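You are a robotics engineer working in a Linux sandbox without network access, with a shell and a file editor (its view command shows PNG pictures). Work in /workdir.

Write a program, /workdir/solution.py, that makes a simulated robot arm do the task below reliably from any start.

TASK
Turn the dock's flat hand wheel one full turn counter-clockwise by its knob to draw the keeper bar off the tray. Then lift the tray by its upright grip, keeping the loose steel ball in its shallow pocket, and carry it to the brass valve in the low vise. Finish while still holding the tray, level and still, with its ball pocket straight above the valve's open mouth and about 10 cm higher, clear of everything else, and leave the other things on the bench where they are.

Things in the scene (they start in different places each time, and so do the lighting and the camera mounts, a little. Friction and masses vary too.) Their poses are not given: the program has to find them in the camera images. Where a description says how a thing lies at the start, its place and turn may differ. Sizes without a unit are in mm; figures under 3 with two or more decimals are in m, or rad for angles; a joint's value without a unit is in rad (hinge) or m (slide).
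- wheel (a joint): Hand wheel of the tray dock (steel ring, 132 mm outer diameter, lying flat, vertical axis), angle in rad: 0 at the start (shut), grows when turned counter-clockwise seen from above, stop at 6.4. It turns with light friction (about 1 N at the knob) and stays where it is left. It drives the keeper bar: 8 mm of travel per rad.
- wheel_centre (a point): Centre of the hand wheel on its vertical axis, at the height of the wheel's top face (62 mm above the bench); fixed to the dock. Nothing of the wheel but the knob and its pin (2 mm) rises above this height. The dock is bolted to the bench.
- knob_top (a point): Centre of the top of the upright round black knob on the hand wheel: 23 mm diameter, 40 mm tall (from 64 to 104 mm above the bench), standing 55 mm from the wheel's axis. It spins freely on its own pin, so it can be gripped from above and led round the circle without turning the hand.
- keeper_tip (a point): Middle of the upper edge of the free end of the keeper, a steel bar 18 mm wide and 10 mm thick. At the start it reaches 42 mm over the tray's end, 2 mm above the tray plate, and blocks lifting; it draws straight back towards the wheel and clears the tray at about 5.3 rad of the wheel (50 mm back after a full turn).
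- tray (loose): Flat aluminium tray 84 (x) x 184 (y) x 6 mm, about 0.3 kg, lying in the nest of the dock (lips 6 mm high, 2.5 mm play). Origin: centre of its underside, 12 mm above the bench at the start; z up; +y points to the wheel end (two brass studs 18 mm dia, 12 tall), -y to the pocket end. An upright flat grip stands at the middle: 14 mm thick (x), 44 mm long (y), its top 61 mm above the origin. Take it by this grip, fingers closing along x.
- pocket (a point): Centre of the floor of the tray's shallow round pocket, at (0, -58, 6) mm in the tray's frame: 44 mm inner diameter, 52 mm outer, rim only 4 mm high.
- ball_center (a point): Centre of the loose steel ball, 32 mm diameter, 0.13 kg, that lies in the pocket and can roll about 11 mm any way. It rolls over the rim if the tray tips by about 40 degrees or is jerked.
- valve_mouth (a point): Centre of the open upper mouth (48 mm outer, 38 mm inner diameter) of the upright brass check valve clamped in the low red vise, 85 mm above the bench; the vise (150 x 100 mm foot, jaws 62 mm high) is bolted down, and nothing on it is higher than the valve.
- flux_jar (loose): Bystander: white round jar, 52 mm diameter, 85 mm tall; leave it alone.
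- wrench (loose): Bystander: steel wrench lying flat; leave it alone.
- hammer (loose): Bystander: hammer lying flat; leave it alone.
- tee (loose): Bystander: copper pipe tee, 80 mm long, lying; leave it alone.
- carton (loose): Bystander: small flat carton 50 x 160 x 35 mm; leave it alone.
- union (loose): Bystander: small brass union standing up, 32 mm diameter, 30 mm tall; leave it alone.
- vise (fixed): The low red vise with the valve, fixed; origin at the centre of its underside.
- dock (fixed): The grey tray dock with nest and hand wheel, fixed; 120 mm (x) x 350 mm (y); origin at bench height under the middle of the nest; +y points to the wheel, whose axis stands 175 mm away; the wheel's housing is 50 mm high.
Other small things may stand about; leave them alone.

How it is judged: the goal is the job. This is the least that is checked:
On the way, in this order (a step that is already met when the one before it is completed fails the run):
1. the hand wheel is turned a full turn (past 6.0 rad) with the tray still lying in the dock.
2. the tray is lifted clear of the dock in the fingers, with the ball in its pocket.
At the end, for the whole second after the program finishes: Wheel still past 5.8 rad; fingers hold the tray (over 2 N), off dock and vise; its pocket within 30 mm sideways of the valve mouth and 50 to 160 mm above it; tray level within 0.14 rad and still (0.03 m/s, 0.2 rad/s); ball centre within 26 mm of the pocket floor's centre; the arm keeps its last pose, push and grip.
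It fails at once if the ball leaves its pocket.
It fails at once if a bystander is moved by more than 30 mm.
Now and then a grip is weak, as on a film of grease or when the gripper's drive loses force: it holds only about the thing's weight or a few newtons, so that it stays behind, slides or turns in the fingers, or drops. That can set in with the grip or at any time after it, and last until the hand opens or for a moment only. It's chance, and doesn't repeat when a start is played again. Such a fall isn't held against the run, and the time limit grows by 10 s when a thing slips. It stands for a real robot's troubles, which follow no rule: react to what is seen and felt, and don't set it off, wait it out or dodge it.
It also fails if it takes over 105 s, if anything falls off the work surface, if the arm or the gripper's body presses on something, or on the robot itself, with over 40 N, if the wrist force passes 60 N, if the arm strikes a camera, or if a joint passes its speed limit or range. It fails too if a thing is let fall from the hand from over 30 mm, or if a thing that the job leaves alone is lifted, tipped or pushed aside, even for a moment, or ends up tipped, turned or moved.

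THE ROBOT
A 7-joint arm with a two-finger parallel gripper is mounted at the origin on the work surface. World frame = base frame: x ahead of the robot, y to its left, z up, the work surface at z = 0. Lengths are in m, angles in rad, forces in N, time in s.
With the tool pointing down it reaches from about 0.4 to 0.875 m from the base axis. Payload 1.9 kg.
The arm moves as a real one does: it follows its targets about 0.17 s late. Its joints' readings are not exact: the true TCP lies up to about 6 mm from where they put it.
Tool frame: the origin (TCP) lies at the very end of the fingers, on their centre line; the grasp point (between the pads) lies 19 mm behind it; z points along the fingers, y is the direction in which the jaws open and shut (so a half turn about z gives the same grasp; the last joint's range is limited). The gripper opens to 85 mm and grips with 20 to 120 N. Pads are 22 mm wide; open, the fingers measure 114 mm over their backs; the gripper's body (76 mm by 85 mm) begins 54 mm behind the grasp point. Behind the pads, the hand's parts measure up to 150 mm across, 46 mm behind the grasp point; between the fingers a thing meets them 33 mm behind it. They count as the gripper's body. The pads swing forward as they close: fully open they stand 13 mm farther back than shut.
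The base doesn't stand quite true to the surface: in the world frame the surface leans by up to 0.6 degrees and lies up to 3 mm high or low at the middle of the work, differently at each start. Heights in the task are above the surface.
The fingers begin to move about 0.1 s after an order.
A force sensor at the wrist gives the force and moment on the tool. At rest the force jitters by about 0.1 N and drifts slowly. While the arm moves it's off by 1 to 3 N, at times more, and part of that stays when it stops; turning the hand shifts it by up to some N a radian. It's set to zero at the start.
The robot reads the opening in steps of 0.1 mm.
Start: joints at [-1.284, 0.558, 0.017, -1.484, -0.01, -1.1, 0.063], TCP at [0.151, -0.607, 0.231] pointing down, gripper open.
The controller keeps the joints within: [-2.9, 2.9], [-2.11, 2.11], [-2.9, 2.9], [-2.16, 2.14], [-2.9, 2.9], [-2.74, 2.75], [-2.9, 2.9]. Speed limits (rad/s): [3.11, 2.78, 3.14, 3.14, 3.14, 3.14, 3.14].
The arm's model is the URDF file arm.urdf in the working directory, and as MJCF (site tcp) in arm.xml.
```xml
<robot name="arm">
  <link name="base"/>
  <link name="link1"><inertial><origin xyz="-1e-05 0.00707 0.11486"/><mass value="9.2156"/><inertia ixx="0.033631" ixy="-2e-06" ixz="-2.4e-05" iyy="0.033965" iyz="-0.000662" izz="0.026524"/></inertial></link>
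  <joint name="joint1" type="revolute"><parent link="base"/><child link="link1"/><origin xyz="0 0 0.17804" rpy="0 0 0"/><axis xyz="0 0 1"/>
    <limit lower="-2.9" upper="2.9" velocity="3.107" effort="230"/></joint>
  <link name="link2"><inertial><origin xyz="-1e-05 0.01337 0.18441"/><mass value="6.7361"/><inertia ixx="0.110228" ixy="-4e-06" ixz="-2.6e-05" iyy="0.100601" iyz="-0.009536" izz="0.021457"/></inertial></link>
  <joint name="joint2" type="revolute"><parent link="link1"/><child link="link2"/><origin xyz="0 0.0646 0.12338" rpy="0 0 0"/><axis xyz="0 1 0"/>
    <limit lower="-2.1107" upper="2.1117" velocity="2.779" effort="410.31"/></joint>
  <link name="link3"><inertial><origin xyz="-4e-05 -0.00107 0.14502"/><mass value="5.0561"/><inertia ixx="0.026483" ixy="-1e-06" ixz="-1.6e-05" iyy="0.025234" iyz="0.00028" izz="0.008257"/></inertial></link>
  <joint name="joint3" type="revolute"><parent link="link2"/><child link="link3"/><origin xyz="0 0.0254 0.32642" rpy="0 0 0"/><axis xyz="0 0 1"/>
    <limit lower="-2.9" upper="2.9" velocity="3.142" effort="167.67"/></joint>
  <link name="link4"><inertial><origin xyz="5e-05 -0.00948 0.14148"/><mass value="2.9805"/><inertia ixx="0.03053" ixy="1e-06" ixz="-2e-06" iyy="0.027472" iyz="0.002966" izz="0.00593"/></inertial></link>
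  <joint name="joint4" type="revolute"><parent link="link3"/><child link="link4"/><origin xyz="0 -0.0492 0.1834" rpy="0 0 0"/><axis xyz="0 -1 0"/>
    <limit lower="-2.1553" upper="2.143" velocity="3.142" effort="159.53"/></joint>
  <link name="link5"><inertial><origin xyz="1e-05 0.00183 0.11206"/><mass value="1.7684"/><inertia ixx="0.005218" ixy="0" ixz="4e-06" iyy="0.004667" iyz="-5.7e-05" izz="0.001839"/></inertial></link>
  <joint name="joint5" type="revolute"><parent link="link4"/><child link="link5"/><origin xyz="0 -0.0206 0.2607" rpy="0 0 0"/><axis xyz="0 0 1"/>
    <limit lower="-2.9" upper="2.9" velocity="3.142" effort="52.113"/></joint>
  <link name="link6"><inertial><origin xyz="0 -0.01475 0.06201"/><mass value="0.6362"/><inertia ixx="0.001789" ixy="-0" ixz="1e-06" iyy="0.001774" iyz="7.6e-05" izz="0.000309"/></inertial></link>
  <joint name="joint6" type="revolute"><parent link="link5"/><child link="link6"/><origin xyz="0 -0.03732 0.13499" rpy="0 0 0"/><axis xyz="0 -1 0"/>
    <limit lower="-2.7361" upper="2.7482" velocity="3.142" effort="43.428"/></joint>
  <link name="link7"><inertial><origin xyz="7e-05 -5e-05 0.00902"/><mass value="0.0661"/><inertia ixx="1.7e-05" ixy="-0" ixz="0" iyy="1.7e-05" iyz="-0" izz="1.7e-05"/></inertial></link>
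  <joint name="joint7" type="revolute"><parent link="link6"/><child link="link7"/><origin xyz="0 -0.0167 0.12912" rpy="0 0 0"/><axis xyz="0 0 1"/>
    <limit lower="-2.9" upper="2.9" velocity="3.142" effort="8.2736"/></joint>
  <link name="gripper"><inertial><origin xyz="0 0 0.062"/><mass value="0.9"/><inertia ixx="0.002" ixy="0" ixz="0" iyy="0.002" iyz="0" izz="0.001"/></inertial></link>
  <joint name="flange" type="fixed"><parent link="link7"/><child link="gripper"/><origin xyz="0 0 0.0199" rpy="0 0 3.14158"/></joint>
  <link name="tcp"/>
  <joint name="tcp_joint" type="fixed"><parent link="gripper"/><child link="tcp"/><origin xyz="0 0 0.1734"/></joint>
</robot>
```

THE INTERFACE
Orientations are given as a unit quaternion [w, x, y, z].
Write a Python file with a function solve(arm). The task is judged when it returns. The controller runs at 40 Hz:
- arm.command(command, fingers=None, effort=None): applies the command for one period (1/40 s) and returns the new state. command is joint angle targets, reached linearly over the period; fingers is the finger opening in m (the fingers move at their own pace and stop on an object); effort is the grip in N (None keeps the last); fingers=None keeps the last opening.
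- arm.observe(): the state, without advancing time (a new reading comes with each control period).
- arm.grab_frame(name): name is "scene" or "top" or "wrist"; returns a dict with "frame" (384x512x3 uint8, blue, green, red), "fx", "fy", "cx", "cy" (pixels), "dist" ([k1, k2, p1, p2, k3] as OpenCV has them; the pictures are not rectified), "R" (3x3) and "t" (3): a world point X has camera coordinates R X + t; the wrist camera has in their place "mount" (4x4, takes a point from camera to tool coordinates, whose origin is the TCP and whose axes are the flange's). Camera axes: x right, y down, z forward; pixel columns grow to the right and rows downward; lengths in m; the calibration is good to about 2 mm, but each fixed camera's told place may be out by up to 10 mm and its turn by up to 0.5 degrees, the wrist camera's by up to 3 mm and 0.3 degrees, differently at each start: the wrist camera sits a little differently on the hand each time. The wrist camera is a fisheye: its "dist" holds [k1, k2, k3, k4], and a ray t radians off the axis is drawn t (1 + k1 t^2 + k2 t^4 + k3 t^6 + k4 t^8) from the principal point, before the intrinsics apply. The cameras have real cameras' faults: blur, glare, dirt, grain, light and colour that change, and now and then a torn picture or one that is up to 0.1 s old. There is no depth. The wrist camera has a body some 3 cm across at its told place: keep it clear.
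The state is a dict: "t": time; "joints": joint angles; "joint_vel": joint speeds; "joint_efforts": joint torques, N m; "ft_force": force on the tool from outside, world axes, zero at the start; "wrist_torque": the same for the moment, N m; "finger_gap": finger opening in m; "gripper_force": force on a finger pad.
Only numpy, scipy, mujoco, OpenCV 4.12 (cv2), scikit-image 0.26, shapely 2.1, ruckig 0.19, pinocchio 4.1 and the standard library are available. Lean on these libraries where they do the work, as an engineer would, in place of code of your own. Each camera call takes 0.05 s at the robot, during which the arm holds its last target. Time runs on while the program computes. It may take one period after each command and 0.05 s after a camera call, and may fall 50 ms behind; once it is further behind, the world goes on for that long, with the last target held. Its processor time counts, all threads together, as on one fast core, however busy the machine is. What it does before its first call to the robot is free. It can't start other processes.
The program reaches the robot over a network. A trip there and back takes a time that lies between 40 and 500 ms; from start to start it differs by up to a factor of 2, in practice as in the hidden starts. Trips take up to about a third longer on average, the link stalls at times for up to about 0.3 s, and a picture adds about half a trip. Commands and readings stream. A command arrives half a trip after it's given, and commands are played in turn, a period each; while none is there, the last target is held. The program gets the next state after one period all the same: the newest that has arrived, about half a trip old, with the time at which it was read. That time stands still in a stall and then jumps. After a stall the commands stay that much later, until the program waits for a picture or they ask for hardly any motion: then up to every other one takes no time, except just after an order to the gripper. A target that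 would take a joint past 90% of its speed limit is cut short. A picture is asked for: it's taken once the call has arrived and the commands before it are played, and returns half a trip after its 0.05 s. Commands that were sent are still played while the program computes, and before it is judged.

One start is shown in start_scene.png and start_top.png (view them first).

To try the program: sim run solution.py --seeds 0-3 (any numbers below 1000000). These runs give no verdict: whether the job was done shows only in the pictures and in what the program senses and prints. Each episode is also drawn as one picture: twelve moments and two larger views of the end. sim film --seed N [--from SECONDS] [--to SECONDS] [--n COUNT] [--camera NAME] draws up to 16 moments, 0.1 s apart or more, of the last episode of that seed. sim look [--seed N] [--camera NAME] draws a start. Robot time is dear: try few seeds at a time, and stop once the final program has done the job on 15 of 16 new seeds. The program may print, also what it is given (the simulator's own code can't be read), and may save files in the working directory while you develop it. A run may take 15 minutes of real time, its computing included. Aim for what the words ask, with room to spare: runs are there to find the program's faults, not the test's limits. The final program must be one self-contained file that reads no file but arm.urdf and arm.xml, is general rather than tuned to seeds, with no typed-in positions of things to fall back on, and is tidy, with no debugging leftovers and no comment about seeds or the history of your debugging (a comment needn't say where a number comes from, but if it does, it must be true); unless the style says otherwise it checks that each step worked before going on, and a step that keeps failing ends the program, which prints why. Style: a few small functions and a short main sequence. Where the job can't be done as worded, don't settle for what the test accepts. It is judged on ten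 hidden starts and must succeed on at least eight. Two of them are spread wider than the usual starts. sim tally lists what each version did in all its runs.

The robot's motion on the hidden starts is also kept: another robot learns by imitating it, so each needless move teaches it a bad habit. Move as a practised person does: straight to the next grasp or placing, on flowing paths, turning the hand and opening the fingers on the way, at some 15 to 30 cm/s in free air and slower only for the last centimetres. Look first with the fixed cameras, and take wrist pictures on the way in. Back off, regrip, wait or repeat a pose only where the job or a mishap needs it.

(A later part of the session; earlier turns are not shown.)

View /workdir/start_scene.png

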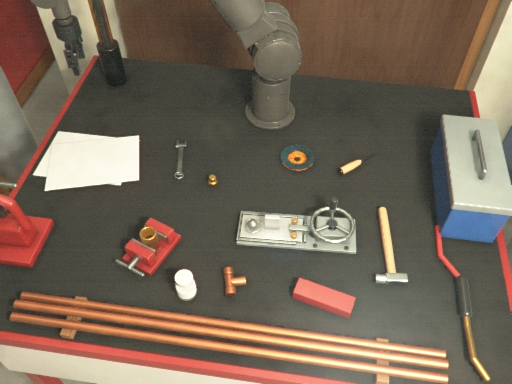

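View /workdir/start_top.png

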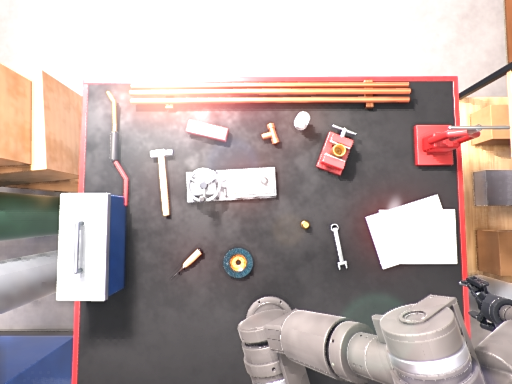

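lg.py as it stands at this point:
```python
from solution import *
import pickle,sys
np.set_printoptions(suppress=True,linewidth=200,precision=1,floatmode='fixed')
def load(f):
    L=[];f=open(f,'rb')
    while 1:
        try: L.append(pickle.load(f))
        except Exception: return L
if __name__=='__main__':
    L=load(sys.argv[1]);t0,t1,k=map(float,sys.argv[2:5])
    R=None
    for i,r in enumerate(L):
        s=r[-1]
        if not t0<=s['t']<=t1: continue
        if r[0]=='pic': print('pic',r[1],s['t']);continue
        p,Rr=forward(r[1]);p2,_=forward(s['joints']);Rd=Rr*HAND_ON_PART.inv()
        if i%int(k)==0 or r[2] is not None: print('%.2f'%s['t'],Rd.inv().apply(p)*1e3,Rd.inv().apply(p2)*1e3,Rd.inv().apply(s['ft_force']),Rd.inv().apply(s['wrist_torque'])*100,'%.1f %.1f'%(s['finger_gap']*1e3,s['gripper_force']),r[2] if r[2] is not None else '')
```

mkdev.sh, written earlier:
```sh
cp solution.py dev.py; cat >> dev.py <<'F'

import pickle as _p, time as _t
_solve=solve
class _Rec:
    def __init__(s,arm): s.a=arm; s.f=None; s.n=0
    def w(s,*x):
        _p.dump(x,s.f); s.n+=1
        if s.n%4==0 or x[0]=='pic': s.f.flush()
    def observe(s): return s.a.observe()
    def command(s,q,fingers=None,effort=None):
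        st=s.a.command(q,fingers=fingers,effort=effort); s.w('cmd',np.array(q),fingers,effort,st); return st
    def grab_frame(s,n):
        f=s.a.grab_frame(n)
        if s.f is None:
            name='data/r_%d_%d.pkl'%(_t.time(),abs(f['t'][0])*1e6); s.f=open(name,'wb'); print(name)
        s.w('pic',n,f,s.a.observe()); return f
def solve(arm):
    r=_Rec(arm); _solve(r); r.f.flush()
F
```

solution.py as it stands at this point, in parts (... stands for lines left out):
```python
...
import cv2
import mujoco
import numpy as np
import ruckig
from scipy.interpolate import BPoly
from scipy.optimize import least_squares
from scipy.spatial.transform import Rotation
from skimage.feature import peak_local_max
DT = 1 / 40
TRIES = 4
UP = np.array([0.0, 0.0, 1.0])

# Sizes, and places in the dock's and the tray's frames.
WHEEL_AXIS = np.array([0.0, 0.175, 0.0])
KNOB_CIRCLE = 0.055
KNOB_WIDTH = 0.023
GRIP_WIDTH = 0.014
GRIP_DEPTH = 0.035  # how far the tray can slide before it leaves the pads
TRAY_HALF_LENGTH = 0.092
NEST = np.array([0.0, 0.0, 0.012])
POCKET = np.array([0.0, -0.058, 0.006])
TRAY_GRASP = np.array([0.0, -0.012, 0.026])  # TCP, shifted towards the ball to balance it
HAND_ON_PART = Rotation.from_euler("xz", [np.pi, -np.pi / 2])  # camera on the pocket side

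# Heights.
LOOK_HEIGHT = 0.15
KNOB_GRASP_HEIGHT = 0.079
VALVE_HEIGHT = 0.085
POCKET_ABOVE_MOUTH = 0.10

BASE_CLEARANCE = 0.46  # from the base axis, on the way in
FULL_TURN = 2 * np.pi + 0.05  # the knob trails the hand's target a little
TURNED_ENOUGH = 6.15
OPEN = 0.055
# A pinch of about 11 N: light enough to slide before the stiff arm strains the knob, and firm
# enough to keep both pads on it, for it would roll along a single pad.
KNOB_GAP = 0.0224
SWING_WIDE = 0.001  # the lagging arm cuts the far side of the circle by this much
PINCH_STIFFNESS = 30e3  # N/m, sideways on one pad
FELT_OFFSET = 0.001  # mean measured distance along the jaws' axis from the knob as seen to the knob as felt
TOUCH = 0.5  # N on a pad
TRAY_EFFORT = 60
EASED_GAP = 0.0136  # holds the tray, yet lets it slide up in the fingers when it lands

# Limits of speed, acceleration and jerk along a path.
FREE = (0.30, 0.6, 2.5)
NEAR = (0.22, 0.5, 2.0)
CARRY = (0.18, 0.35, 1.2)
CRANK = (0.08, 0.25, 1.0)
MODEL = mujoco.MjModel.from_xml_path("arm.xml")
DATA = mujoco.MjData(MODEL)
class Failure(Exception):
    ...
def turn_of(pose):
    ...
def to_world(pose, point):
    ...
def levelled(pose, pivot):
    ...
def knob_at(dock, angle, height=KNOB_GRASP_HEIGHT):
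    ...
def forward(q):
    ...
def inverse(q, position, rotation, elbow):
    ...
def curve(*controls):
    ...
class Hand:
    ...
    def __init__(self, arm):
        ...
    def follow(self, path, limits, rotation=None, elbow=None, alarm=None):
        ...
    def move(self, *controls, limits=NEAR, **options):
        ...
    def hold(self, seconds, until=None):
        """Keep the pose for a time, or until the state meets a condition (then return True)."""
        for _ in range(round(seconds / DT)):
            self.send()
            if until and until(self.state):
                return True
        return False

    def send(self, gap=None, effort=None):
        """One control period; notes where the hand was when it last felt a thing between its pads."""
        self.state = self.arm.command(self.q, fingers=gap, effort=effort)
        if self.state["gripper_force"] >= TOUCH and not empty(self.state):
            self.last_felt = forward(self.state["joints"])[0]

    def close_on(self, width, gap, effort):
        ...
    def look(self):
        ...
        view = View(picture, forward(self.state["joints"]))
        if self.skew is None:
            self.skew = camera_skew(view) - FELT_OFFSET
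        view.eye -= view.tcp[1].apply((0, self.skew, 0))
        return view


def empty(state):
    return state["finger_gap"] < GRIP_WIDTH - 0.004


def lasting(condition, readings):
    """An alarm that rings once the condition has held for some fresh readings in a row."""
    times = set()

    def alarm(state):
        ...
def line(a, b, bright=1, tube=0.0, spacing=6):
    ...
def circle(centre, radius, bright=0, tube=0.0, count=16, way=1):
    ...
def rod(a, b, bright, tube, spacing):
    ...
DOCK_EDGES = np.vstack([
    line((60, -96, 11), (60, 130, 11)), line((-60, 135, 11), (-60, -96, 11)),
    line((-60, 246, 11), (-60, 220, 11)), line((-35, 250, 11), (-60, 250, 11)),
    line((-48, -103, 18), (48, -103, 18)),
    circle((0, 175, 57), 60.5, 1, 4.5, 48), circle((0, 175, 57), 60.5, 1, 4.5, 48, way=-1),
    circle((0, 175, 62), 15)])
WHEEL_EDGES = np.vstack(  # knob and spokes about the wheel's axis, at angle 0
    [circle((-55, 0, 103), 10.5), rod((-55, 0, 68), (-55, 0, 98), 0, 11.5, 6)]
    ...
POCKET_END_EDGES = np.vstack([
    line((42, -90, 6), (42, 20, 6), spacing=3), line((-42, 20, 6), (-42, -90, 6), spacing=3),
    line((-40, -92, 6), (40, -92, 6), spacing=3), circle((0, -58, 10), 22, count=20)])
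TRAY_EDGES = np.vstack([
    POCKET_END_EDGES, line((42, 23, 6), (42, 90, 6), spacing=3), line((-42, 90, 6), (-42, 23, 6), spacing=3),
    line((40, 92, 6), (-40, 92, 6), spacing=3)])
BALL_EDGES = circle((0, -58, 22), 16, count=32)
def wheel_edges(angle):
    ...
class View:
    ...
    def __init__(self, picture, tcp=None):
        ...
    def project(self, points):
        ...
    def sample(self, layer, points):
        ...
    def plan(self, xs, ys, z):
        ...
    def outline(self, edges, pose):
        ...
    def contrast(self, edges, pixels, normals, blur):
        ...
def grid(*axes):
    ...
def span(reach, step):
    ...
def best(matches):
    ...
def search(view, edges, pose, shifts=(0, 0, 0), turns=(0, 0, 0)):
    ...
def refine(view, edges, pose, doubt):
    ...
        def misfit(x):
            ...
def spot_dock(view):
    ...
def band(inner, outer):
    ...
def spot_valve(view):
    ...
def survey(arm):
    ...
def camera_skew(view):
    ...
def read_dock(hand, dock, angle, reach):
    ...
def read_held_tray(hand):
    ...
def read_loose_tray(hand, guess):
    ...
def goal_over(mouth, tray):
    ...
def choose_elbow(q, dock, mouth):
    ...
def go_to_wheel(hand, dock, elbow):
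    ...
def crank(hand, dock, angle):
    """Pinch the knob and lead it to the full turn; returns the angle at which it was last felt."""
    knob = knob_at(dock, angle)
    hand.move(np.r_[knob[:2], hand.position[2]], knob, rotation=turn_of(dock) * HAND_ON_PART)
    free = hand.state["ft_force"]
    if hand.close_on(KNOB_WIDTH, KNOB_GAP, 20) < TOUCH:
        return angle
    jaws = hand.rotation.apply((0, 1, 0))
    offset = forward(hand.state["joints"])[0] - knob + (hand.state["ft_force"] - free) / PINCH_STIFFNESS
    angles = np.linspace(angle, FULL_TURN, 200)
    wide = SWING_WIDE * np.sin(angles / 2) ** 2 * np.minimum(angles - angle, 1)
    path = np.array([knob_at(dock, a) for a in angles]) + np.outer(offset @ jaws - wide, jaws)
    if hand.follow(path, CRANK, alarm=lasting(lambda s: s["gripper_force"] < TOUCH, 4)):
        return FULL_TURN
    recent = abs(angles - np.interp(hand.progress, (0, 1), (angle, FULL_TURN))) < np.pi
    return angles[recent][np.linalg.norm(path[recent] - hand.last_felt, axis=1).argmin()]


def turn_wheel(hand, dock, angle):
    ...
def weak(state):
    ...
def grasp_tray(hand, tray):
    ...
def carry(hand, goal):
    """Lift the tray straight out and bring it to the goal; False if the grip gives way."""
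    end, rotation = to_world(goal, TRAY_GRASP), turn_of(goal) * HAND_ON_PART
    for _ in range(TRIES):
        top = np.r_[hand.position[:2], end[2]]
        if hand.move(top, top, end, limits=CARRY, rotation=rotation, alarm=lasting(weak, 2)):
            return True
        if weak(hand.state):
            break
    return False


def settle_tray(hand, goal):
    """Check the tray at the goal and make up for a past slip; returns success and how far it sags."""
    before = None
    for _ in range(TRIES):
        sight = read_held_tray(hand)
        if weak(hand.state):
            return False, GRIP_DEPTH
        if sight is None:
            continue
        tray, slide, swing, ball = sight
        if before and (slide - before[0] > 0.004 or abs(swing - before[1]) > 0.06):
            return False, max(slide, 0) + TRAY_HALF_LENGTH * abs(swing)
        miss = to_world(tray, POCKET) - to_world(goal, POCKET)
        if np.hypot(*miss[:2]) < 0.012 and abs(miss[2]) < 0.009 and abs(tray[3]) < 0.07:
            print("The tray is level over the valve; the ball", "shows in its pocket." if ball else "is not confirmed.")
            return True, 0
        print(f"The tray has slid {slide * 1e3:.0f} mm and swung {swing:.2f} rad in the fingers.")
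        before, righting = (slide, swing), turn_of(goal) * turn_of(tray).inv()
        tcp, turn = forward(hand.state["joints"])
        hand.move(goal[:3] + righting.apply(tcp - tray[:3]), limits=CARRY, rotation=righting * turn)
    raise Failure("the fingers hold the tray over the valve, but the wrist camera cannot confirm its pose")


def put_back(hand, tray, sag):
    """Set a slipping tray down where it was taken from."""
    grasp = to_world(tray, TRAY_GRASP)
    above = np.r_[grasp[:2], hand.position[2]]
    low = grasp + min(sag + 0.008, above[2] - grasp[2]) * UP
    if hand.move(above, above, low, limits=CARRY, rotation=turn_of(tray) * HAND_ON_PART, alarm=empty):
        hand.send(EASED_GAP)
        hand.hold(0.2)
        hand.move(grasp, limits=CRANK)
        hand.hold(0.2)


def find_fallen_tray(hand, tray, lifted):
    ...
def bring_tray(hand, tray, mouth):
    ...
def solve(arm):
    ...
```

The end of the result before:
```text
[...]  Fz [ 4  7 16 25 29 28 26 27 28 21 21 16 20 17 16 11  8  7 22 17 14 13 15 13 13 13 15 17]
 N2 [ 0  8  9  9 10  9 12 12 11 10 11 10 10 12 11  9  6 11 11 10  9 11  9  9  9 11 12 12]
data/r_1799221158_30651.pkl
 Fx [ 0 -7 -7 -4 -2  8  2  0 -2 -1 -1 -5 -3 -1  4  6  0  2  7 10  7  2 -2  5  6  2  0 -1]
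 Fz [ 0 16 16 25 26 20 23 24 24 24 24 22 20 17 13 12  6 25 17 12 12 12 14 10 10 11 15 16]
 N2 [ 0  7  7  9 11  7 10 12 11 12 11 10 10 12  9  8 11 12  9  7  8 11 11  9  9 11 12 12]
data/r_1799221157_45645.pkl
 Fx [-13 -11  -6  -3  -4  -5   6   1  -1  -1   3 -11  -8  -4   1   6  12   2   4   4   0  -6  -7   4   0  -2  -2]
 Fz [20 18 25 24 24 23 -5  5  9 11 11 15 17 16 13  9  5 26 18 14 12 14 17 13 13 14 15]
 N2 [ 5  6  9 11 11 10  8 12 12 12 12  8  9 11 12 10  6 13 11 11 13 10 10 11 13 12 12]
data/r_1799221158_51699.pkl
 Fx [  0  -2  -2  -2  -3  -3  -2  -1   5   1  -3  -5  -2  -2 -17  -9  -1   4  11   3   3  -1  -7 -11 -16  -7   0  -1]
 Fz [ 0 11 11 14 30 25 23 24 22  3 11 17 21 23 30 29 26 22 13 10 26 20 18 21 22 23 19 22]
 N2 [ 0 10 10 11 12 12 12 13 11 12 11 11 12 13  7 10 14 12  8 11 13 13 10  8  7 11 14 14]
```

```bash
cd /workdir; sed -i 's/2 \* np.pi + 0.05/2 * np.pi + 0.07/' work.py; sh mkdev.sh; sim run solution.py --seeds 3000-3007 | grep -v -e printed
```

```bash
cd /workdir; sim run solution.py --seeds 3008-3015 | grep -v -e printed
```

```text
seed 3000: ran (21.16 s, 0.88 s of it while the program computed)
  peaks (forces smoothed over 0.04 s; joint_speed as a share of its limit): {'wrist_N': 30.07, 'joint_speed': 0.23}
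    The wheel stands at 6.37 rad.
    The tray is level over the valve; the ball shows in its pocket.
seed 3001: ran (21.0 s, 0.73 s of it while the program computed)
  peaks (forces smoothed over 0.04 s; joint_speed as a share of its limit): {'wrist_N': 24.85, 'joint_speed': 0.22}
    The wheel stands at 6.35 rad.
    The tray is level over the valve; the ball shows in its pocket.
seed 3002: ran (20.84 s, 0.88 s of it while the program computed)
  peaks (forces smoothed over 0.04 s; joint_speed as a share of its limit): {'wrist_N': 29.27, 'joint_speed': 0.27}
    The wheel stands at 6.27 rad.
    The tray is level over the valve; the ball shows in its pocket.
seed 3003: ran (21.05 s, 0.78 s of it while the program computed)
  peaks (forces smoothed over 0.04 s; joint_speed as a share of its limit): {'wrist_N': 31.17, 'joint_speed': 0.26}
    The wheel stands at 6.21 rad.
    The tray is level over the valve; the ball shows in its pocket.
seed 3004: ran (20.52 s, 0.68 s of it while the program computed)
  peaks (forces smoothed over 0.04 s; joint_speed as a share of its limit): {'wrist_N': 31.45, 'joint_speed': 0.23}
    The wheel stands at 6.25 rad.
    The tray is level over the valve; the ball is not confirmed.
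seed 3005: ran (21.6 s, 0.92 s of it while the program computed)
  peaks (forces smoothed over 0.04 s; joint_speed as a share of its limit): {'wrist_N': 28.35, 'joint_speed': 0.22}
    The wheel stands at 6.35 rad.
    The tray is level over the valve; the ball shows in its pocket.
seed 3006: ran (25.67 s, 1.27 s of it while the program computed)
  peaks (forces smoothed over 0.04 s; joint_speed as a share of its limit): {'wrist_N': 48.27, 'joint_speed': 0.21}
    The wheel stands at 6.27 rad.
    The grip is weak: setting the tray down.
    Opening the fingers to take a fresh grip.
    The tray is level over the valve; the ball shows in its pocket.
seed 3007: ran (20.92 s, 0.82 s of it while the program computed)
  peaks (forces smoothed over 0.04 s; joint_speed as a share of its limit): {'wrist_N': 28.59, 'joint_speed': 0.24}
    The wheel stands at 6.27 rad.
    The tray is level over the valve; the ball shows in its pocket.
seed 3000 drawn, picture: /workdir/pics/film_49_3000.png
seed 3001 drawn, picture: /workdir/pics/film_49_3001.png
seed 3002 drawn, picture: /workdir/pics/film_49_3002.png
seed 3003 drawn, picture: /workdir/pics/film_49_3003.png
seed 3004 drawn, picture: /workdir/pics/film_49_3004.png
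seed 3005 drawn, picture: /workdir/pics/film_49_3005.png
seed 3006 drawn, picture: /workdir/pics/film_49_3006.png
seed 3007 drawn, picture: /workdir/pics/film_49_3007.png
8 run
```

```text
seed 3008: ran (21.41 s, 1.18 s of it while the program computed)
  peaks (forces smoothed over 0.04 s; joint_speed as a share of its limit): {'wrist_N': 27.1, 'joint_speed': 0.22}
    The wheel stands at 6.31 rad.
    The tray is level over the valve; the ball shows in its pocket.
seed 3009: ran (21.47 s, 0.96 s of it while the program computed)
  peaks (forces smoothed over 0.04 s; joint_speed as a share of its limit): {'wrist_N': 25.22, 'joint_speed': 0.22}
    The wheel stands at 6.33 rad.
    The tray is level over the valve; the ball is not confirmed.
seed 3010: ran (21.66 s, 0.76 s of it while the program computed)
  peaks (forces smoothed over 0.04 s; joint_speed as a share of its limit): {'wrist_N': 29.71, 'joint_speed': 0.28}
    The wheel stands at 6.25 rad.
    The tray is level over the valve; the ball shows in its pocket.
seed 3011: ran (20.71 s, 0.78 s of it while the program computed)
  peaks (forces smoothed over 0.04 s; joint_speed as a share of its limit): {'wrist_N': 27.79, 'joint_speed': 0.21}
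    The wheel stands at 6.25 rad.
    The tray is level over the valve; the ball shows in its pocket.
seed 3012: ran (20.41 s, 0.91 s of it while the program computed)
  peaks (forces smoothed over 0.04 s; joint_speed as a share of its limit): {'wrist_N': 24.72, 'joint_speed': 0.26}
    The wheel stands at 6.29 rad.
    The tray is level over the valve; the ball shows in its pocket.
seed 3013: ran (21.2 s, 0.72 s of it while the program computed)
  peaks (forces smoothed over 0.04 s; joint_speed as a share of its limit): {'wrist_N': 25.8, 'joint_speed': 0.25}
    The wheel stands at 6.27 rad.
    The tray is level over the valve; the ball shows in its pocket.
seed 3014: ran (21.82 s, 0.92 s of it while the program computed)
  peaks (forces smoothed over 0.04 s; joint_speed as a share of its limit): {'wrist_N': 26.43, 'joint_speed': 0.21}
    The wheel stands at 6.25 rad.
    The tray is level over the valve; the ball shows in its pocket.
seed 3015: ran (22.08 s, 0.97 s of it while the program computed)
  peaks (forces smoothed over 0.04 s; joint_speed as a share of its limit): {'wrist_N': 27.08, 'joint_speed': 0.22}
    The wheel stands at 6.29 rad.
    The tray is level over the valve; the ball shows in its pocket.
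seed 3008 drawn, picture: /workdir/pics/film_57_3008.png
seed 3009 drawn, picture: /workdir/pics/film_57_3009.png
seed 3010 drawn, picture: /workdir/pics/film_57_3010.png
seed 3011 drawn, picture: /workdir/pics/film_57_3011.png
seed 3012 drawn, picture: /workdir/pics/film_57_3012.png
seed 3013 drawn, picture: /workdir/pics/film_57_3013.png
seed 3014 drawn, picture: /workdir/pics/film_57_3014.png
seed 3015 drawn, picture: /workdir/pics/film_57_3015.png
8 run
```

```bash
cd /workdir; python -c "
import cv2,numpy as np,glob
fs=sorted(glob.glob('pics/film_49_*')+glob.glob('pics/film_57_*'))
im=[]
for f in fs:
    a=cv2.imread(f);b=np.hstack([cv2.resize(a[820:990,230:370],(185,225)),a[450:675,900:1200]]);cv2.putText(b,f[-8:-4],(2,215),0,.6,(0,255,255),2);im.append(b)
cv2.imwrite('m.png',np.vstack([np.hstack(im[i:i+4]) for i in range(0,16,4)]))"; sim film --seed 3006 --from 15.5 --to 22.5 --n 16 --camera wrist; sim film --seed 3006 --from 15.5 --to 22.5 --n 16 --camera scene
```

View /workdir/m.png

```text
picture: /workdir/pics/part_2_3006.png
picture: /workdir/pics/part_3_3006.png
```

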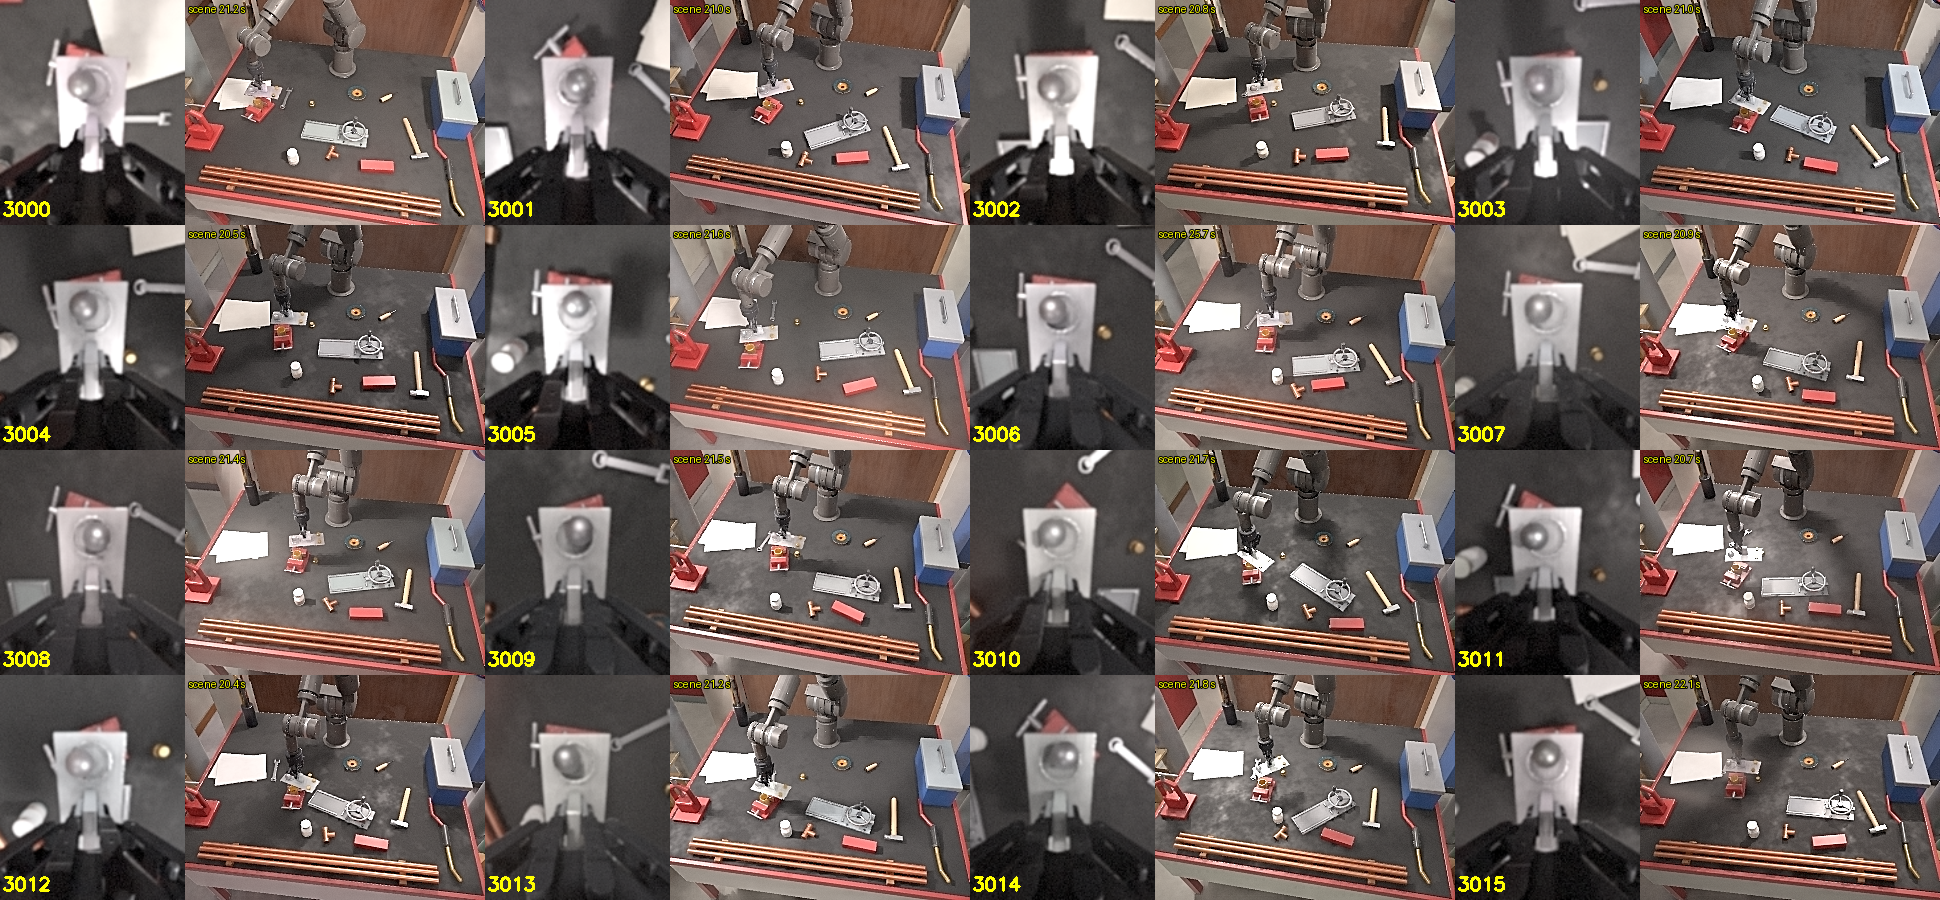

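View /workdir/pics/part_2_3006.png

```bash
cd /workdir; python lg.py data/r_1799218803_36041.pkl 24 30 4
```

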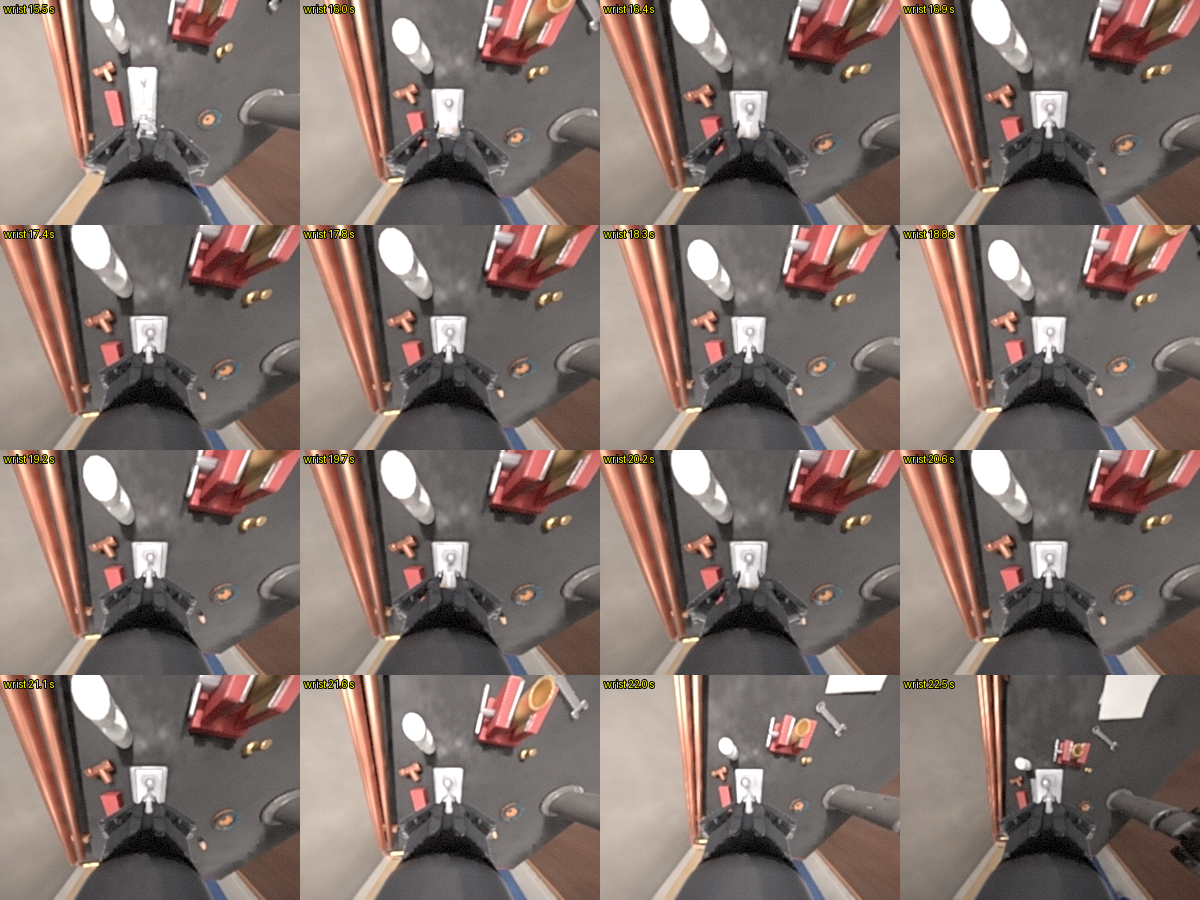

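```text
24.01 [555.4 -49.8 209.3] [557.1  -8.6 205.4] [-0.6 -0.2 -4.3] [-5.0 -3.6 -0.1] 13.2 59.2 
24.11 [555.3 -51.4 209.4] [555.7 -24.0 206.8] [-0.8  0.1 -4.5] [-5.6 -3.1  1.0] 13.2 59.2 
24.20 [555.3 -51.5 209.4] [555.5 -35.1 207.8] [-0.4 -0.1 -4.1] [-8.0 -5.2  1.2] 13.2 59.2 
24.30 [555.3 -51.3 209.4] [555.5 -43.6 208.6] [-0.4 -0.8 -4.5] [-6.8 -3.7  1.1] 13.2 59.2 
24.41 [555.4 -49.6 209.4] [555.2 -48.7 208.9] [-0.4 -0.0 -4.5] [-5.1 -2.1  0.3] 13.2 59.2 
24.49 [555.6 -44.8 209.4] [555.2 -50.4 209.1] [-0.1 -0.6 -4.5] [-7.3 -3.3 -0.6] 13.2 59.2 
24.61 [556.1 -36.2 209.4] [555.2 -51.1 209.3] [-0.2  0.1 -4.3] [-1.6 -2.1  0.1] 13.2 59.2 
24.70 [556.7 -23.5 209.4] [555.2 -51.1 209.3] [-0.2  0.4 -4.3] [ 0.4 -2.4  1.0] 13.2 59.2 
24.82 [557.6  -7.1 209.2] [555.3 -50.9 209.4] [-0.5 -0.5 -4.4] [-12.1  -0.7   1.1] 13.2 59.2 
24.92 [558.6  11.8 208.9] [555.7 -46.4 209.6] [-0.4 -0.3 -4.7] [-8.4 -1.8  0.6] 13.2 59.2 
24.99 [559.7  31.6 207.9] [556.3 -39.3 209.7] [-0.0 -0.7 -4.8] [-9.8 -3.6 -0.7] 13.2 59.2 
25.10 [560.8  51.5 205.8] [557.0 -24.5 209.6] [-1.1 -0.2 -4.1] [-2.7 -2.9 -0.1] 13.2 59.2 
25.21 [561.8  70.8 201.0] [557.5  -6.0 209.6] [ 0.3  0.2 -5.0] [-3.4 -2.2 -0.3] 13.2 59.2 
25.30 [562.7  87.6 190.4] [558.4  11.3 210.2] [ 0.2 -0.3 -4.2] [ 0.0 -4.2  1.1] 13.2 59.2 
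25.38 [563.2  97.3 173.1] [559.6  25.9 211.1] [ 0.4 -0.1 -4.1] [-0.2 -3.1  1.9] 13.2 59.2 
25.49 [563.4 101.4 153.6] [560.3  48.9 209.9] [-0.6 -0.1 -3.3] [ 4.2 -4.2  0.8] 13.2 59.2 
25.59 [563.5 102.8 134.2] [560.2  66.6 205.6] [-0.1  0.3 -3.0] [-0.0  2.7  1.9] 13.2 59.2 
25.71 [563.5 103.3 116.7] [563.8  85.2 194.4] [-0.6  1.3 -3.8] [6.0 2.0 0.5] 13.2 59.2 
25.82 [563.5 103.4 102.5] [569.0  97.3 178.1] [ 0.2  1.1 -3.9] [ 10.1 -12.4   0.1] 13.2 59.2 
25.91 [563.5 103.5  92.4] [569.1 102.5 160.5] [-0.5  1.2 -4.3] [ 1.9 -1.1  0.8] 13.2 59.2 
26.00 [563.5 103.5  86.2] [568.9 105.0 142.9] [ 0.2  0.7 -5.0] [ 0.8 -4.4  1.0] 13.2 59.2 
26.10 [563.5 103.5  83.5] [568.7 106.2 125.1] [ 0.4  0.4 -5.5] [-2.0 -2.5  0.6] 13.2 59.2 
26.21 [563.5 103.5  82.9] [568.3 106.6 108.9] [ 0.4  0.4 -4.7] [-0.0 -6.5 -0.6] 13.2 59.2 
26.28 [563.5 103.5  82.9] [566.8 106.3  99.5] [-0.4  0.7 -4.5] [-1.9 -2.5  1.0] 13.2 59.2 0.0136
26.31 [563.5 103.5  82.9] [566.2 106.2  96.9] [-0.6  0.7 -4.9] [-3.3 -1.0  1.1] 13.2 59.2 
26.42 [563.5 103.5  82.9] [564.7 105.2  88.8] [-0.5  0.2 -5.3] [-4.9 -2.1  0.8] 13.2 59.2 
26.51 [563.5 103.5  82.9] [564.3 104.8  85.5] [-0.3  0.4 -4.8] [-2.3 -3.3  1.0] 13.2 59.2 
26.62 [563.5 103.5  82.6] [564.1 104.5  84.2] [-0.3  0.3 -4.4] [-2.4 -3.6  0.5] 13.2 59.2 
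26.68 [563.5 103.5  81.0] [564.1 104.4  84.0] [-0.2  0.3 -4.3] [-1.8 -3.7  0.4] 13.2 59.2 
26.80 [563.5 103.5  77.3] [563.9 104.3  83.7] [-0.3  0.3 -4.4] [-1.4 -3.1  1.4] 13.7 22.0 
26.90 [563.5 103.5  71.5] [563.8 104.2  83.3] [-0.4  0.2 -4.3] [-1.3 -3.1  0.2] 13.7 22.0 
27.01 [563.5 103.5  64.6] [563.7 104.1  82.5] [-0.2  0.2 -4.4] [-2.0 -3.3  1.0] 13.7 22.0 
27.11 [563.5 103.5  57.6] [563.7 104.1  80.9] [-0.3  0.6 -4.2] [-2.2 -2.5  0.4] 13.7 22.0 
27.19 [563.5 103.5  51.5] [563.8 104.1  78.2] [-0.5  0.4 -3.8] [-1.7 -2.2  0.9] 13.7 22.1 
27.29 [563.5 103.5  47.3] [563.7 104.1  73.0] [-0.2  0.1 -4.2] [-1.1 -2.5 -0.1] 13.7 22.1 
27.38 [563.5 103.5  45.4] [563.5 104.0  66.9] [-0.1  0.3 -4.4] [-1.2 -2.2  0.1] 13.7 22.1 
27.50 [563.5 103.5  44.9] [563.3 103.9  58.8] [-0.3  0.5 -4.5] [-1.8 -2.0  1.8] 13.7 22.1 
27.60 [563.5 103.5  44.9] [563.1 103.9  52.7] [-0.8  0.3 -4.8] [-1.3 -2.3  0.5] 13.7 22.1 
27.70 [563.5 103.5  44.9] [563.1 103.9  48.3] [-0.7  0.4 -4.8] [-2.1 -2.8  0.5] 13.7 22.1 
27.77 [563.5 103.5  44.9] [563.1 103.9  46.4] [-0.4  0.2 -4.6] [-1.4 -2.4  0.9] 13.7 22.1 0.055
27.80 [563.5 103.5  44.9] [563.2 103.9  46.0] [-0.6  0.3 -4.6] [-1.6 -2.8  0.8] 13.7 22.1 
27.92 [563.5 103.5  44.9] [563.5 103.9  45.5] [-1.6  0.1  1.5] [-0.8  1.0  1.7] 13.7 22.8 
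28.01 [563.5 103.5  44.9] [563.7 104.0  45.5] [-1.2  0.1  0.3] [-3.0 -1.1  1.4] 13.7 22.7 
28.11 [563.5 103.5  44.9] [563.9 104.0  45.5] [-0.4  0.3  0.2] [-1.2 -1.9  0.1] 17.3 0.0 
28.21 [563.5 103.5  44.9] [563.9 104.0  45.5] [-0.4  0.2  0.4] [-1.4 -2.6  0.4] 32.0 0.0 
28.30 [563.5 103.5  44.9] [563.9 104.0  45.5] [-0.3  0.3  0.3] [-1.4 -2.9  0.8] 45.7 0.0 0.0
28.40 [563.5 103.5  44.9] [563.8 104.0  45.2] [-0.2  0.3  0.2] [-0.9 -2.8  0.9] 54.9 0.0 
28.48 [563.5 103.5  44.9] [563.7 104.0  44.9] [-0.4  0.3  0.2] [-0.6 -2.3  1.0] 54.9 0.0 
28.58 [563.5 103.5  44.9] [563.6 104.0  44.8] [-0.3  0.3  0.3] [-1.0 -2.7  0.6] 54.9 0.0 
28.71 [563.5 103.5  44.9] [563.6 104.0  44.8] [-0.2  0.3  0.1] [-0.6 -2.9  0.7] 46.6 0.0 
28.82 [563.5 103.5  44.9] [563.6 104.0  44.8] [-0.4  0.4  0.2] [-1.0 -2.3  0.6] 30.5 0.0 
28.90 [563.5 103.5  44.9] [563.6 104.0  44.8] [-0.3  0.4  0.3] [-1.2 -2.2  0.9] 18.0 0.0 
29.01 [563.5 103.5  44.9] [563.8 103.8  44.9] [-4.1  4.1 22.0] [ 65.4 -24.1  10.5] 13.2 60.6 
29.10 [563.5 103.5  45.1] [563.8 103.8  45.0] [-3.1  4.1 19.0] [ 62.0 -28.4   9.8] 13.2 60.1 
29.21 [563.5 103.5  46.9] [563.8 103.8  45.0] [-3.2  4.1 19.5] [ 64.1 -27.2  10.7] 13.2 60.2 
29.31 [563.5 103.5  51.6] [563.8 103.8  45.0] [-3.3  4.2 19.4] [ 63.6 -27.6  10.3] 13.2 60.2 
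29.41 [563.5 103.5  60.3] [563.8 103.8  45.0] [-3.2  4.1 19.5] [ 63.1 -27.2  10.3] 13.2 60.2 
29.50 [563.5 103.4  73.0] [563.8 103.8  45.0] [-3.2  4.1 19.4] [ 64.0 -27.6  10.0] 13.2 60.2 
29.58 [563.5 103.1  89.4] [563.9 103.8  45.0] [-2.1  3.9 15.6] [ 58.6 -41.6  10.3] 13.2 59.8 
29.71 [563.5 102.3 108.3] [561.3 103.0  48.0] [ 5.5  0.2 -6.2] [  -5.6 -131.0    2.6] 13.2 58.7 
29.80 [563.4 100.3 128.1] [558.6 101.8  55.8] [-1.7 -0.6 -5.1] [-6.7 13.6  0.7] 13.2 59.1 
29.91 [563.1  96.1 147.6] [557.2 101.0  70.4] [-1.2 -0.6 -5.1] [-2.1  3.1  1.8] 13.2 59.1
```

```bash
cd /workdir; sed -i 's/^EASED_GAP = 0.0136 /EASED_GAP = 0.01384 /' work.py; python - <<'E'
s=open('mkdev.sh').read()
s=s.replace("A B C D E;","A B C D E F G;").replace("        st=dict(s.a.command","""        if MODE=='F':   # tray stays behind with a weak drive, which then recovers
            if s.on=='t' and s.nt==1:
                if z>s.z0+.0003 and s.done==0: fingers=.0142; s.done=1
        if MODE=='G' and s.on=='t' and s.nt==1 and s.k>70: fake=3.
        st=dict(s.a.command""")
open('mkdev.sh','w').write(s)
E
sh mkdev.sh; (sim run injF.py --seeds 3006; sim run injG.py --seeds 3001) | tee o.txt | grep -v -e survey -e dock; for f in $(grep -o 'data/r_.*pkl' o.txt); do python lg.py $f 16 30 4 | grep -A16 0.01384; done
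```

```text
seed 3006: stopped at 20.55 s: the force at the wrist passed 60 N (20.55 s, 0.94 s of it while the program computed)
  peaks (forces smoothed over 0.04 s; joint_speed as a share of its limit): {'wrist_N': 68.89, 'joint_speed': 0.21}
  printed:
    data/r_1799221612_23944.pkl
    offset 0.05 [-4.9 -0.  12.4] 10.577926933765411
    The wheel stands at 6.33 rad.
    The grip is weak: setting the tray down.
seed 3006 drawn, picture: /workdir/pics/film_58_3006.png
1 run
seed 3001: ran (27.54 s, 0.82 s of it while the program computed)
  peaks (forces smoothed over 0.04 s; joint_speed as a share of its limit): {'wrist_N': 24.99, 'joint_speed': 0.22}
  printed:
    data/r_1799221679_30294.pkl
    offset -0.52 [-0.2  1.1 10.7] 10.059784948825836
    The wheel stands at 6.35 rad.
    The grip is weak: setting the tray down.
    Opening the fingers to take a fresh grip.
    held [-0.0006 -0.0043 -0.0028] [0.02  0.001 0.536] 0.93 0.89
    The tray is level over the valve; the ball shows in its pocket.
seed 3001 drawn, picture: /workdir/pics/film_59_3001.png
1 run
19.49 [604.8 -78.6  87.8] [605.1 -78.0  97.4] [ 0.3  0.4 -0.3] [-0.1  0.3 -0.9] 14.1 0.0 0.01384
19.61 [604.8 -78.6  87.8] [604.8 -77.9  91.3] [-0.1  0.2 -0.2] [ 0.2 -0.0 -0.4] 14.1 0.0 
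19.68 [604.8 -78.6  87.8] [604.8 -77.8  89.5] [0.2 0.3 0.0] [ 0.5 -0.1 -0.9] 14.1 0.0 
19.80 [604.8 -78.6  87.6] [604.9 -77.8  88.4] [-0.1  0.4  0.4] [ 0.7  0.6 -0.5] 14.1 0.0 
19.90 [604.8 -78.6  86.5] [605.0 -77.8  88.3] [-0.1  0.2  0.3] [-0.0  0.4 -0.9] 13.9 0.0 
20.00 [604.8 -78.6  83.3] [605.0 -77.8  88.1] [-0.3  0.8  0.3] [ 3.3  1.1 -0.8] 13.9 0.0 
20.08 [604.8 -78.6  77.8] [605.0 -78.3  88.1] [-0.2  0.2  0.4] [ 1.2  0.7 -1.3] 13.9 0.0 
20.19 [604.8 -78.6  70.7] [605.0 -78.4  87.6] [0.0 0.3 0.7] [ 0.6  0.8 -0.5] 13.9 0.0 
20.30 [604.8 -78.6  63.1] [605.1 -78.5  86.1] [0.1 0.2 0.7] [-0.0  0.4 -1.4] 13.9 0.0 
20.39 [604.8 -78.6  55.8] [605.1 -78.5  83.2] [-0.4  0.3  0.5] [ 0.5  0.6 -1.3] 13.9 0.0 
19.55 [ 554.7 -258.2   90.2] [ 556.0 -257.2   96.5] [ 0.9 -0.3 -4.3] [ 8.3 -0.5 -2.1] 13.1 59.1 0.01384
19.65 [ 554.7 -258.2   90.2] [ 555.5 -257.7   92.9] [ 1.0 -0.4 -4.1] [ 5.3  0.9 -1.8] 13.1 59.1 
19.74 [ 554.7 -258.2   90.2] [ 555.3 -257.9   91.5] [ 0.9 -0.7 -4.0] [ 3.9  1.7 -2.1] 13.1 59.1 
19.86 [ 554.7 -258.2   90.0] [ 555.2 -258.0   91.0] [ 0.8 -0.3 -4.0] [ 6.0  1.5 -2.1] 13.9 8.0 
19.96 [ 554.7 -258.2   88.8] [ 555.1 -258.0   90.8] [ 0.9 -0.5 -3.9] [ 4.8  1.1 -2.3] 13.9 8.0 
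20.05 [ 554.7 -258.2   85.7] [ 555.0 -258.0   90.6] [ 0.8 -0.5 -3.9] [ 4.2  1.2 -1.4] 13.9 8.0 
20.15 [ 554.7 -258.2   80.2] [ 554.9 -258.1   90.2] [ 0.7 -0.3 -3.9] [ 5.0  1.4 -1.5] 13.9 8.0 
20.27 [ 554.7 -258.2   73.1] [ 555.0 -258.1   88.7] [ 0.7 -0.8 -3.6] [ 4.9  1.6 -1.8] 13.9 8.0 
20.36 [ 554.7 -258.2   65.4] [ 555.0 -258.1   85.9] [ 0.8 -0.7 -3.5] [ 5.4  1.4 -1.9] 13.9 8.0 
20.46 [ 554.7 -258.2   58.2] [ 555.0 -258.1   81.0] [ 0.6 -0.5 -3.4] [ 4.7  1.4 -1.9] 13.9 8.0 
20.55 [ 554.7 -258.2   52.4] [ 554.9 -258.1   74.9] [ 0.6 -0.2 -4.0] [ 5.2  0.5 -1.7] 13.9 8.0 
20.66 [ 554.7 -258.2   48.8] [ 554.7 -258.0   66.8] [ 0.5 -0.5 -4.0] [ 4.7  0.8 -2.2] 13.9 8.0 
20.76 [ 554.7 -258.2   47.4] [ 554.5 -258.0   59.6] [ 0.7 -0.7 -4.1] [ 5.7  1.6 -2.2] 13.9 8.0 
20.86 [ 554.7 -258.2   47.2] [ 554.4 -257.9   53.6] [ 1.0 -0.6 -4.1] [ 5.0  2.2 -1.2] 13.9 8.0 
20.96 [ 554.7 -258.2   47.2] [ 554.4 -257.9   49.8] [ 1.0 -0.6 -4.2] [ 4.4  1.2 -2.1] 13.9 8.0 
21.04 [ 554.7 -258.2   47.2] [ 554.5 -258.0   48.2] [ 1.1 -0.3 -4.1] [ 5.6  1.3 -2.5] 13.9 8.0 
21.11 [ 554.7 -258.2   47.2] [ 554.7 -258.1   47.8] [ 0.3 -0.3  0.2] [ 4.4 -1.7 -1.1] 13.9 8.7 0.055
```

```bash
cd /workdir; python - <<'E'
s=open('work.py').read()
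def rep(a,b):
    global s
    assert s.count(a)==1,a
    s=s.replace(a,b)
def block(start,end,new):
    global s
    a=s.index(start);b=s.index(end,a);s=s[:a]+new+s[b:]
rep('''def empty(state):
    return state["finger_gap"] < GRIP_WIDTH - 0.004
''','''def shut(state):
    return state["finger_gap"] < GRIP_WIDTH - 0.004


def empty(state):
    return state["gripper_force"] < TOUCH or shut(state)
''')
rep('if self.state["gripper_force"] >= TOUCH and not empty(self.state):','if not empty(self.state):')
rep('alarm=lasting(lambda s: s["gripper_force"] < TOUCH, 4)','alarm=lasting(empty, 4)')
rep("GRIP_DEPTH = 0.035  # how far the tray can slide before it leaves the pads\nTRAY_HALF_LENGTH = 0.092\n","")
rep("POCKET_ABOVE_MOUTH = 0.10\n","POCKET_ABOVE_MOUTH = 0.10\nABOVE_GRIP = 0.044  # over the grasp: from here up, closed fingers clear the grip of the lying tray\n")
rep("a past slip; returns success and how far it sags.","a past slip; False if it is still slipping.")
rep("return False, GRIP_DEPTH\n        if sight","return False\n        if sight")
rep("return False, max(slide, 0) + TRAY_HALF_LENGTH * abs(swing)","return False")
rep("return True, 0","return True")
block("def put_back","def solve",'''def put_back(hand, tray):
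    """Set a slipping tray down where it was taken from, for as long as it stays in the fingers."""
    grasp, rotation = to_world(tray, TRAY_GRASP), turn_of(tray) * HAND_ON_PART
    arrived = False
    while not arrived:
        if empty(hand.state):
            return
        above = np.r_[grasp[:2], hand.position[2]]
        low = grasp + min(ABOVE_GRIP, above[2] - grasp[2]) * UP
        arrived = hand.move(above, above, low, limits=CARRY, rotation=rotation, alarm=empty)
    hand.send(EASED_GAP)
    hand.hold(1)
    if not empty(hand.state):
        hand.move(grasp, limits=CRANK)
        hand.hold(0.3)


def let_go(hand, tray, missed):
    """Open the fingers and return the tray's pose, looking for it if it is not where it was."""
    drift = (hand.last_felt - to_world(tray, TRAY_GRASP)) * (1, 1, 0)
    hand.send(OPEN)
    if not missed and np.linalg.norm(drift) < 0.015:
        hand.hold(2, lambda s: s["finger_gap"] > 2 * GRIP_WIDTH)
        return tray
    hand.move(np.r_[hand.last_felt[:2], max(hand.position[2], tray[2] + LOOK_HEIGHT)])
    return read_loose_tray(hand, np.r_[tray[:3] + drift - NEST / 2, 0, 0, tray[5]])


def bring_tray(hand, tray, mouth):
    """Hold the tray with its pocket over the valve's mouth, taking it afresh after a slip."""
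    for _ in range(TRIES):
        goal, firm = goal_over(mouth, tray), grasp_tray(hand, tray)
        missed = shut(hand.state)
        if firm and carry(hand, goal) and settle_tray(hand, goal):
            return
        print("The tray is not in the fingers." if empty(hand.state) else "The grip on the tray is weak.")
        if firm:
            put_back(hand, tray)
        tray = let_go(hand, tray, missed)
    raise Failure("the tray keeps slipping")


''')
open('work.py','w').write(s)
s=open('mkdev.sh').read()
s=s.replace("E F G;","E F G H;").replace("        st=dict(s.a.command","""        if MODE=='H' and s.on=='t' and s.nt==1:   # stays behind, fingers still on the grip
            if z>s.z0+.00001 and s.done==0: fingers=.01399; s.done=1
            if s.done==1 and fingers is None and s.k>0: fake=1.5 if z<s.z0+.034 else None
        st=dict(s.a.command""")
open('mkdev.sh','w').write(s)
E
sh mkdev.sh; (sim run injF.py --seeds 3006; sim run injH.py --seeds 3002;  sim run injG.py --seeds 3003) | tee o.txt | grep -v -e survey -e dock -e drawn; python -m pyflakes solution.py
```

```text
seed 3006: ran (26.9 s, 0.92 s of it while the program computed)
  peaks (forces smoothed over 0.04 s; joint_speed as a share of its limit): {'wrist_N': 30.1, 'joint_speed': 0.21}
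  printed:
    data/r_1799221825_23944.pkl
    offset -0.7 [ 0.7 -0.5 10. ] 10.547970682382584
    The wheel stands at 6.31 rad.
    The tray is not in the fingers.
    held [-0.0009 -0.0034 -0.0045] [0.011 0.002 0.255] 0.88 0.87
    The tray is level over the valve; the ball shows in its pocket.
1 run
seed 3002: ran (24.48 s, 0.89 s of it while the program computed)
  peaks (forces smoothed over 0.04 s; joint_speed as a share of its limit): {'wrist_N': 42.11, 'joint_speed': 0.27}
  printed:
    data/r_1799221926_68063.pkl
    offset 0.01 [-2.   0.1  5.2] 11.059546619653702
    The wheel stands at 6.27 rad.
    The grip on the tray is weak.
    held [-0.0004 -0.0102  0.0016] [0.02  0.001 0.328] 0.74 0.83
    The tray is level over the valve; the ball shows in its pocket.
1 run
seed 3003: ran (28.72 s, 0.96 s of it while the program computed)
  peaks (forces smoothed over 0.04 s; joint_speed as a share of its limit): {'wrist_N': 30.3, 'joint_speed': 0.26}
  printed:
    data/r_1799222017_35579.pkl
    offset 0.02 [-3.3  1.7 11.5] 11.039776057004929
    The wheel stands at 6.23 rad.
    The grip on the tray is weak.
    held [-0.0005 -0.0034 -0.0007] [-0.007 -0.002 -0.342] 0.73 0.68
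    The tray is level over the valve; the ball shows in its pocket.
1 run
```

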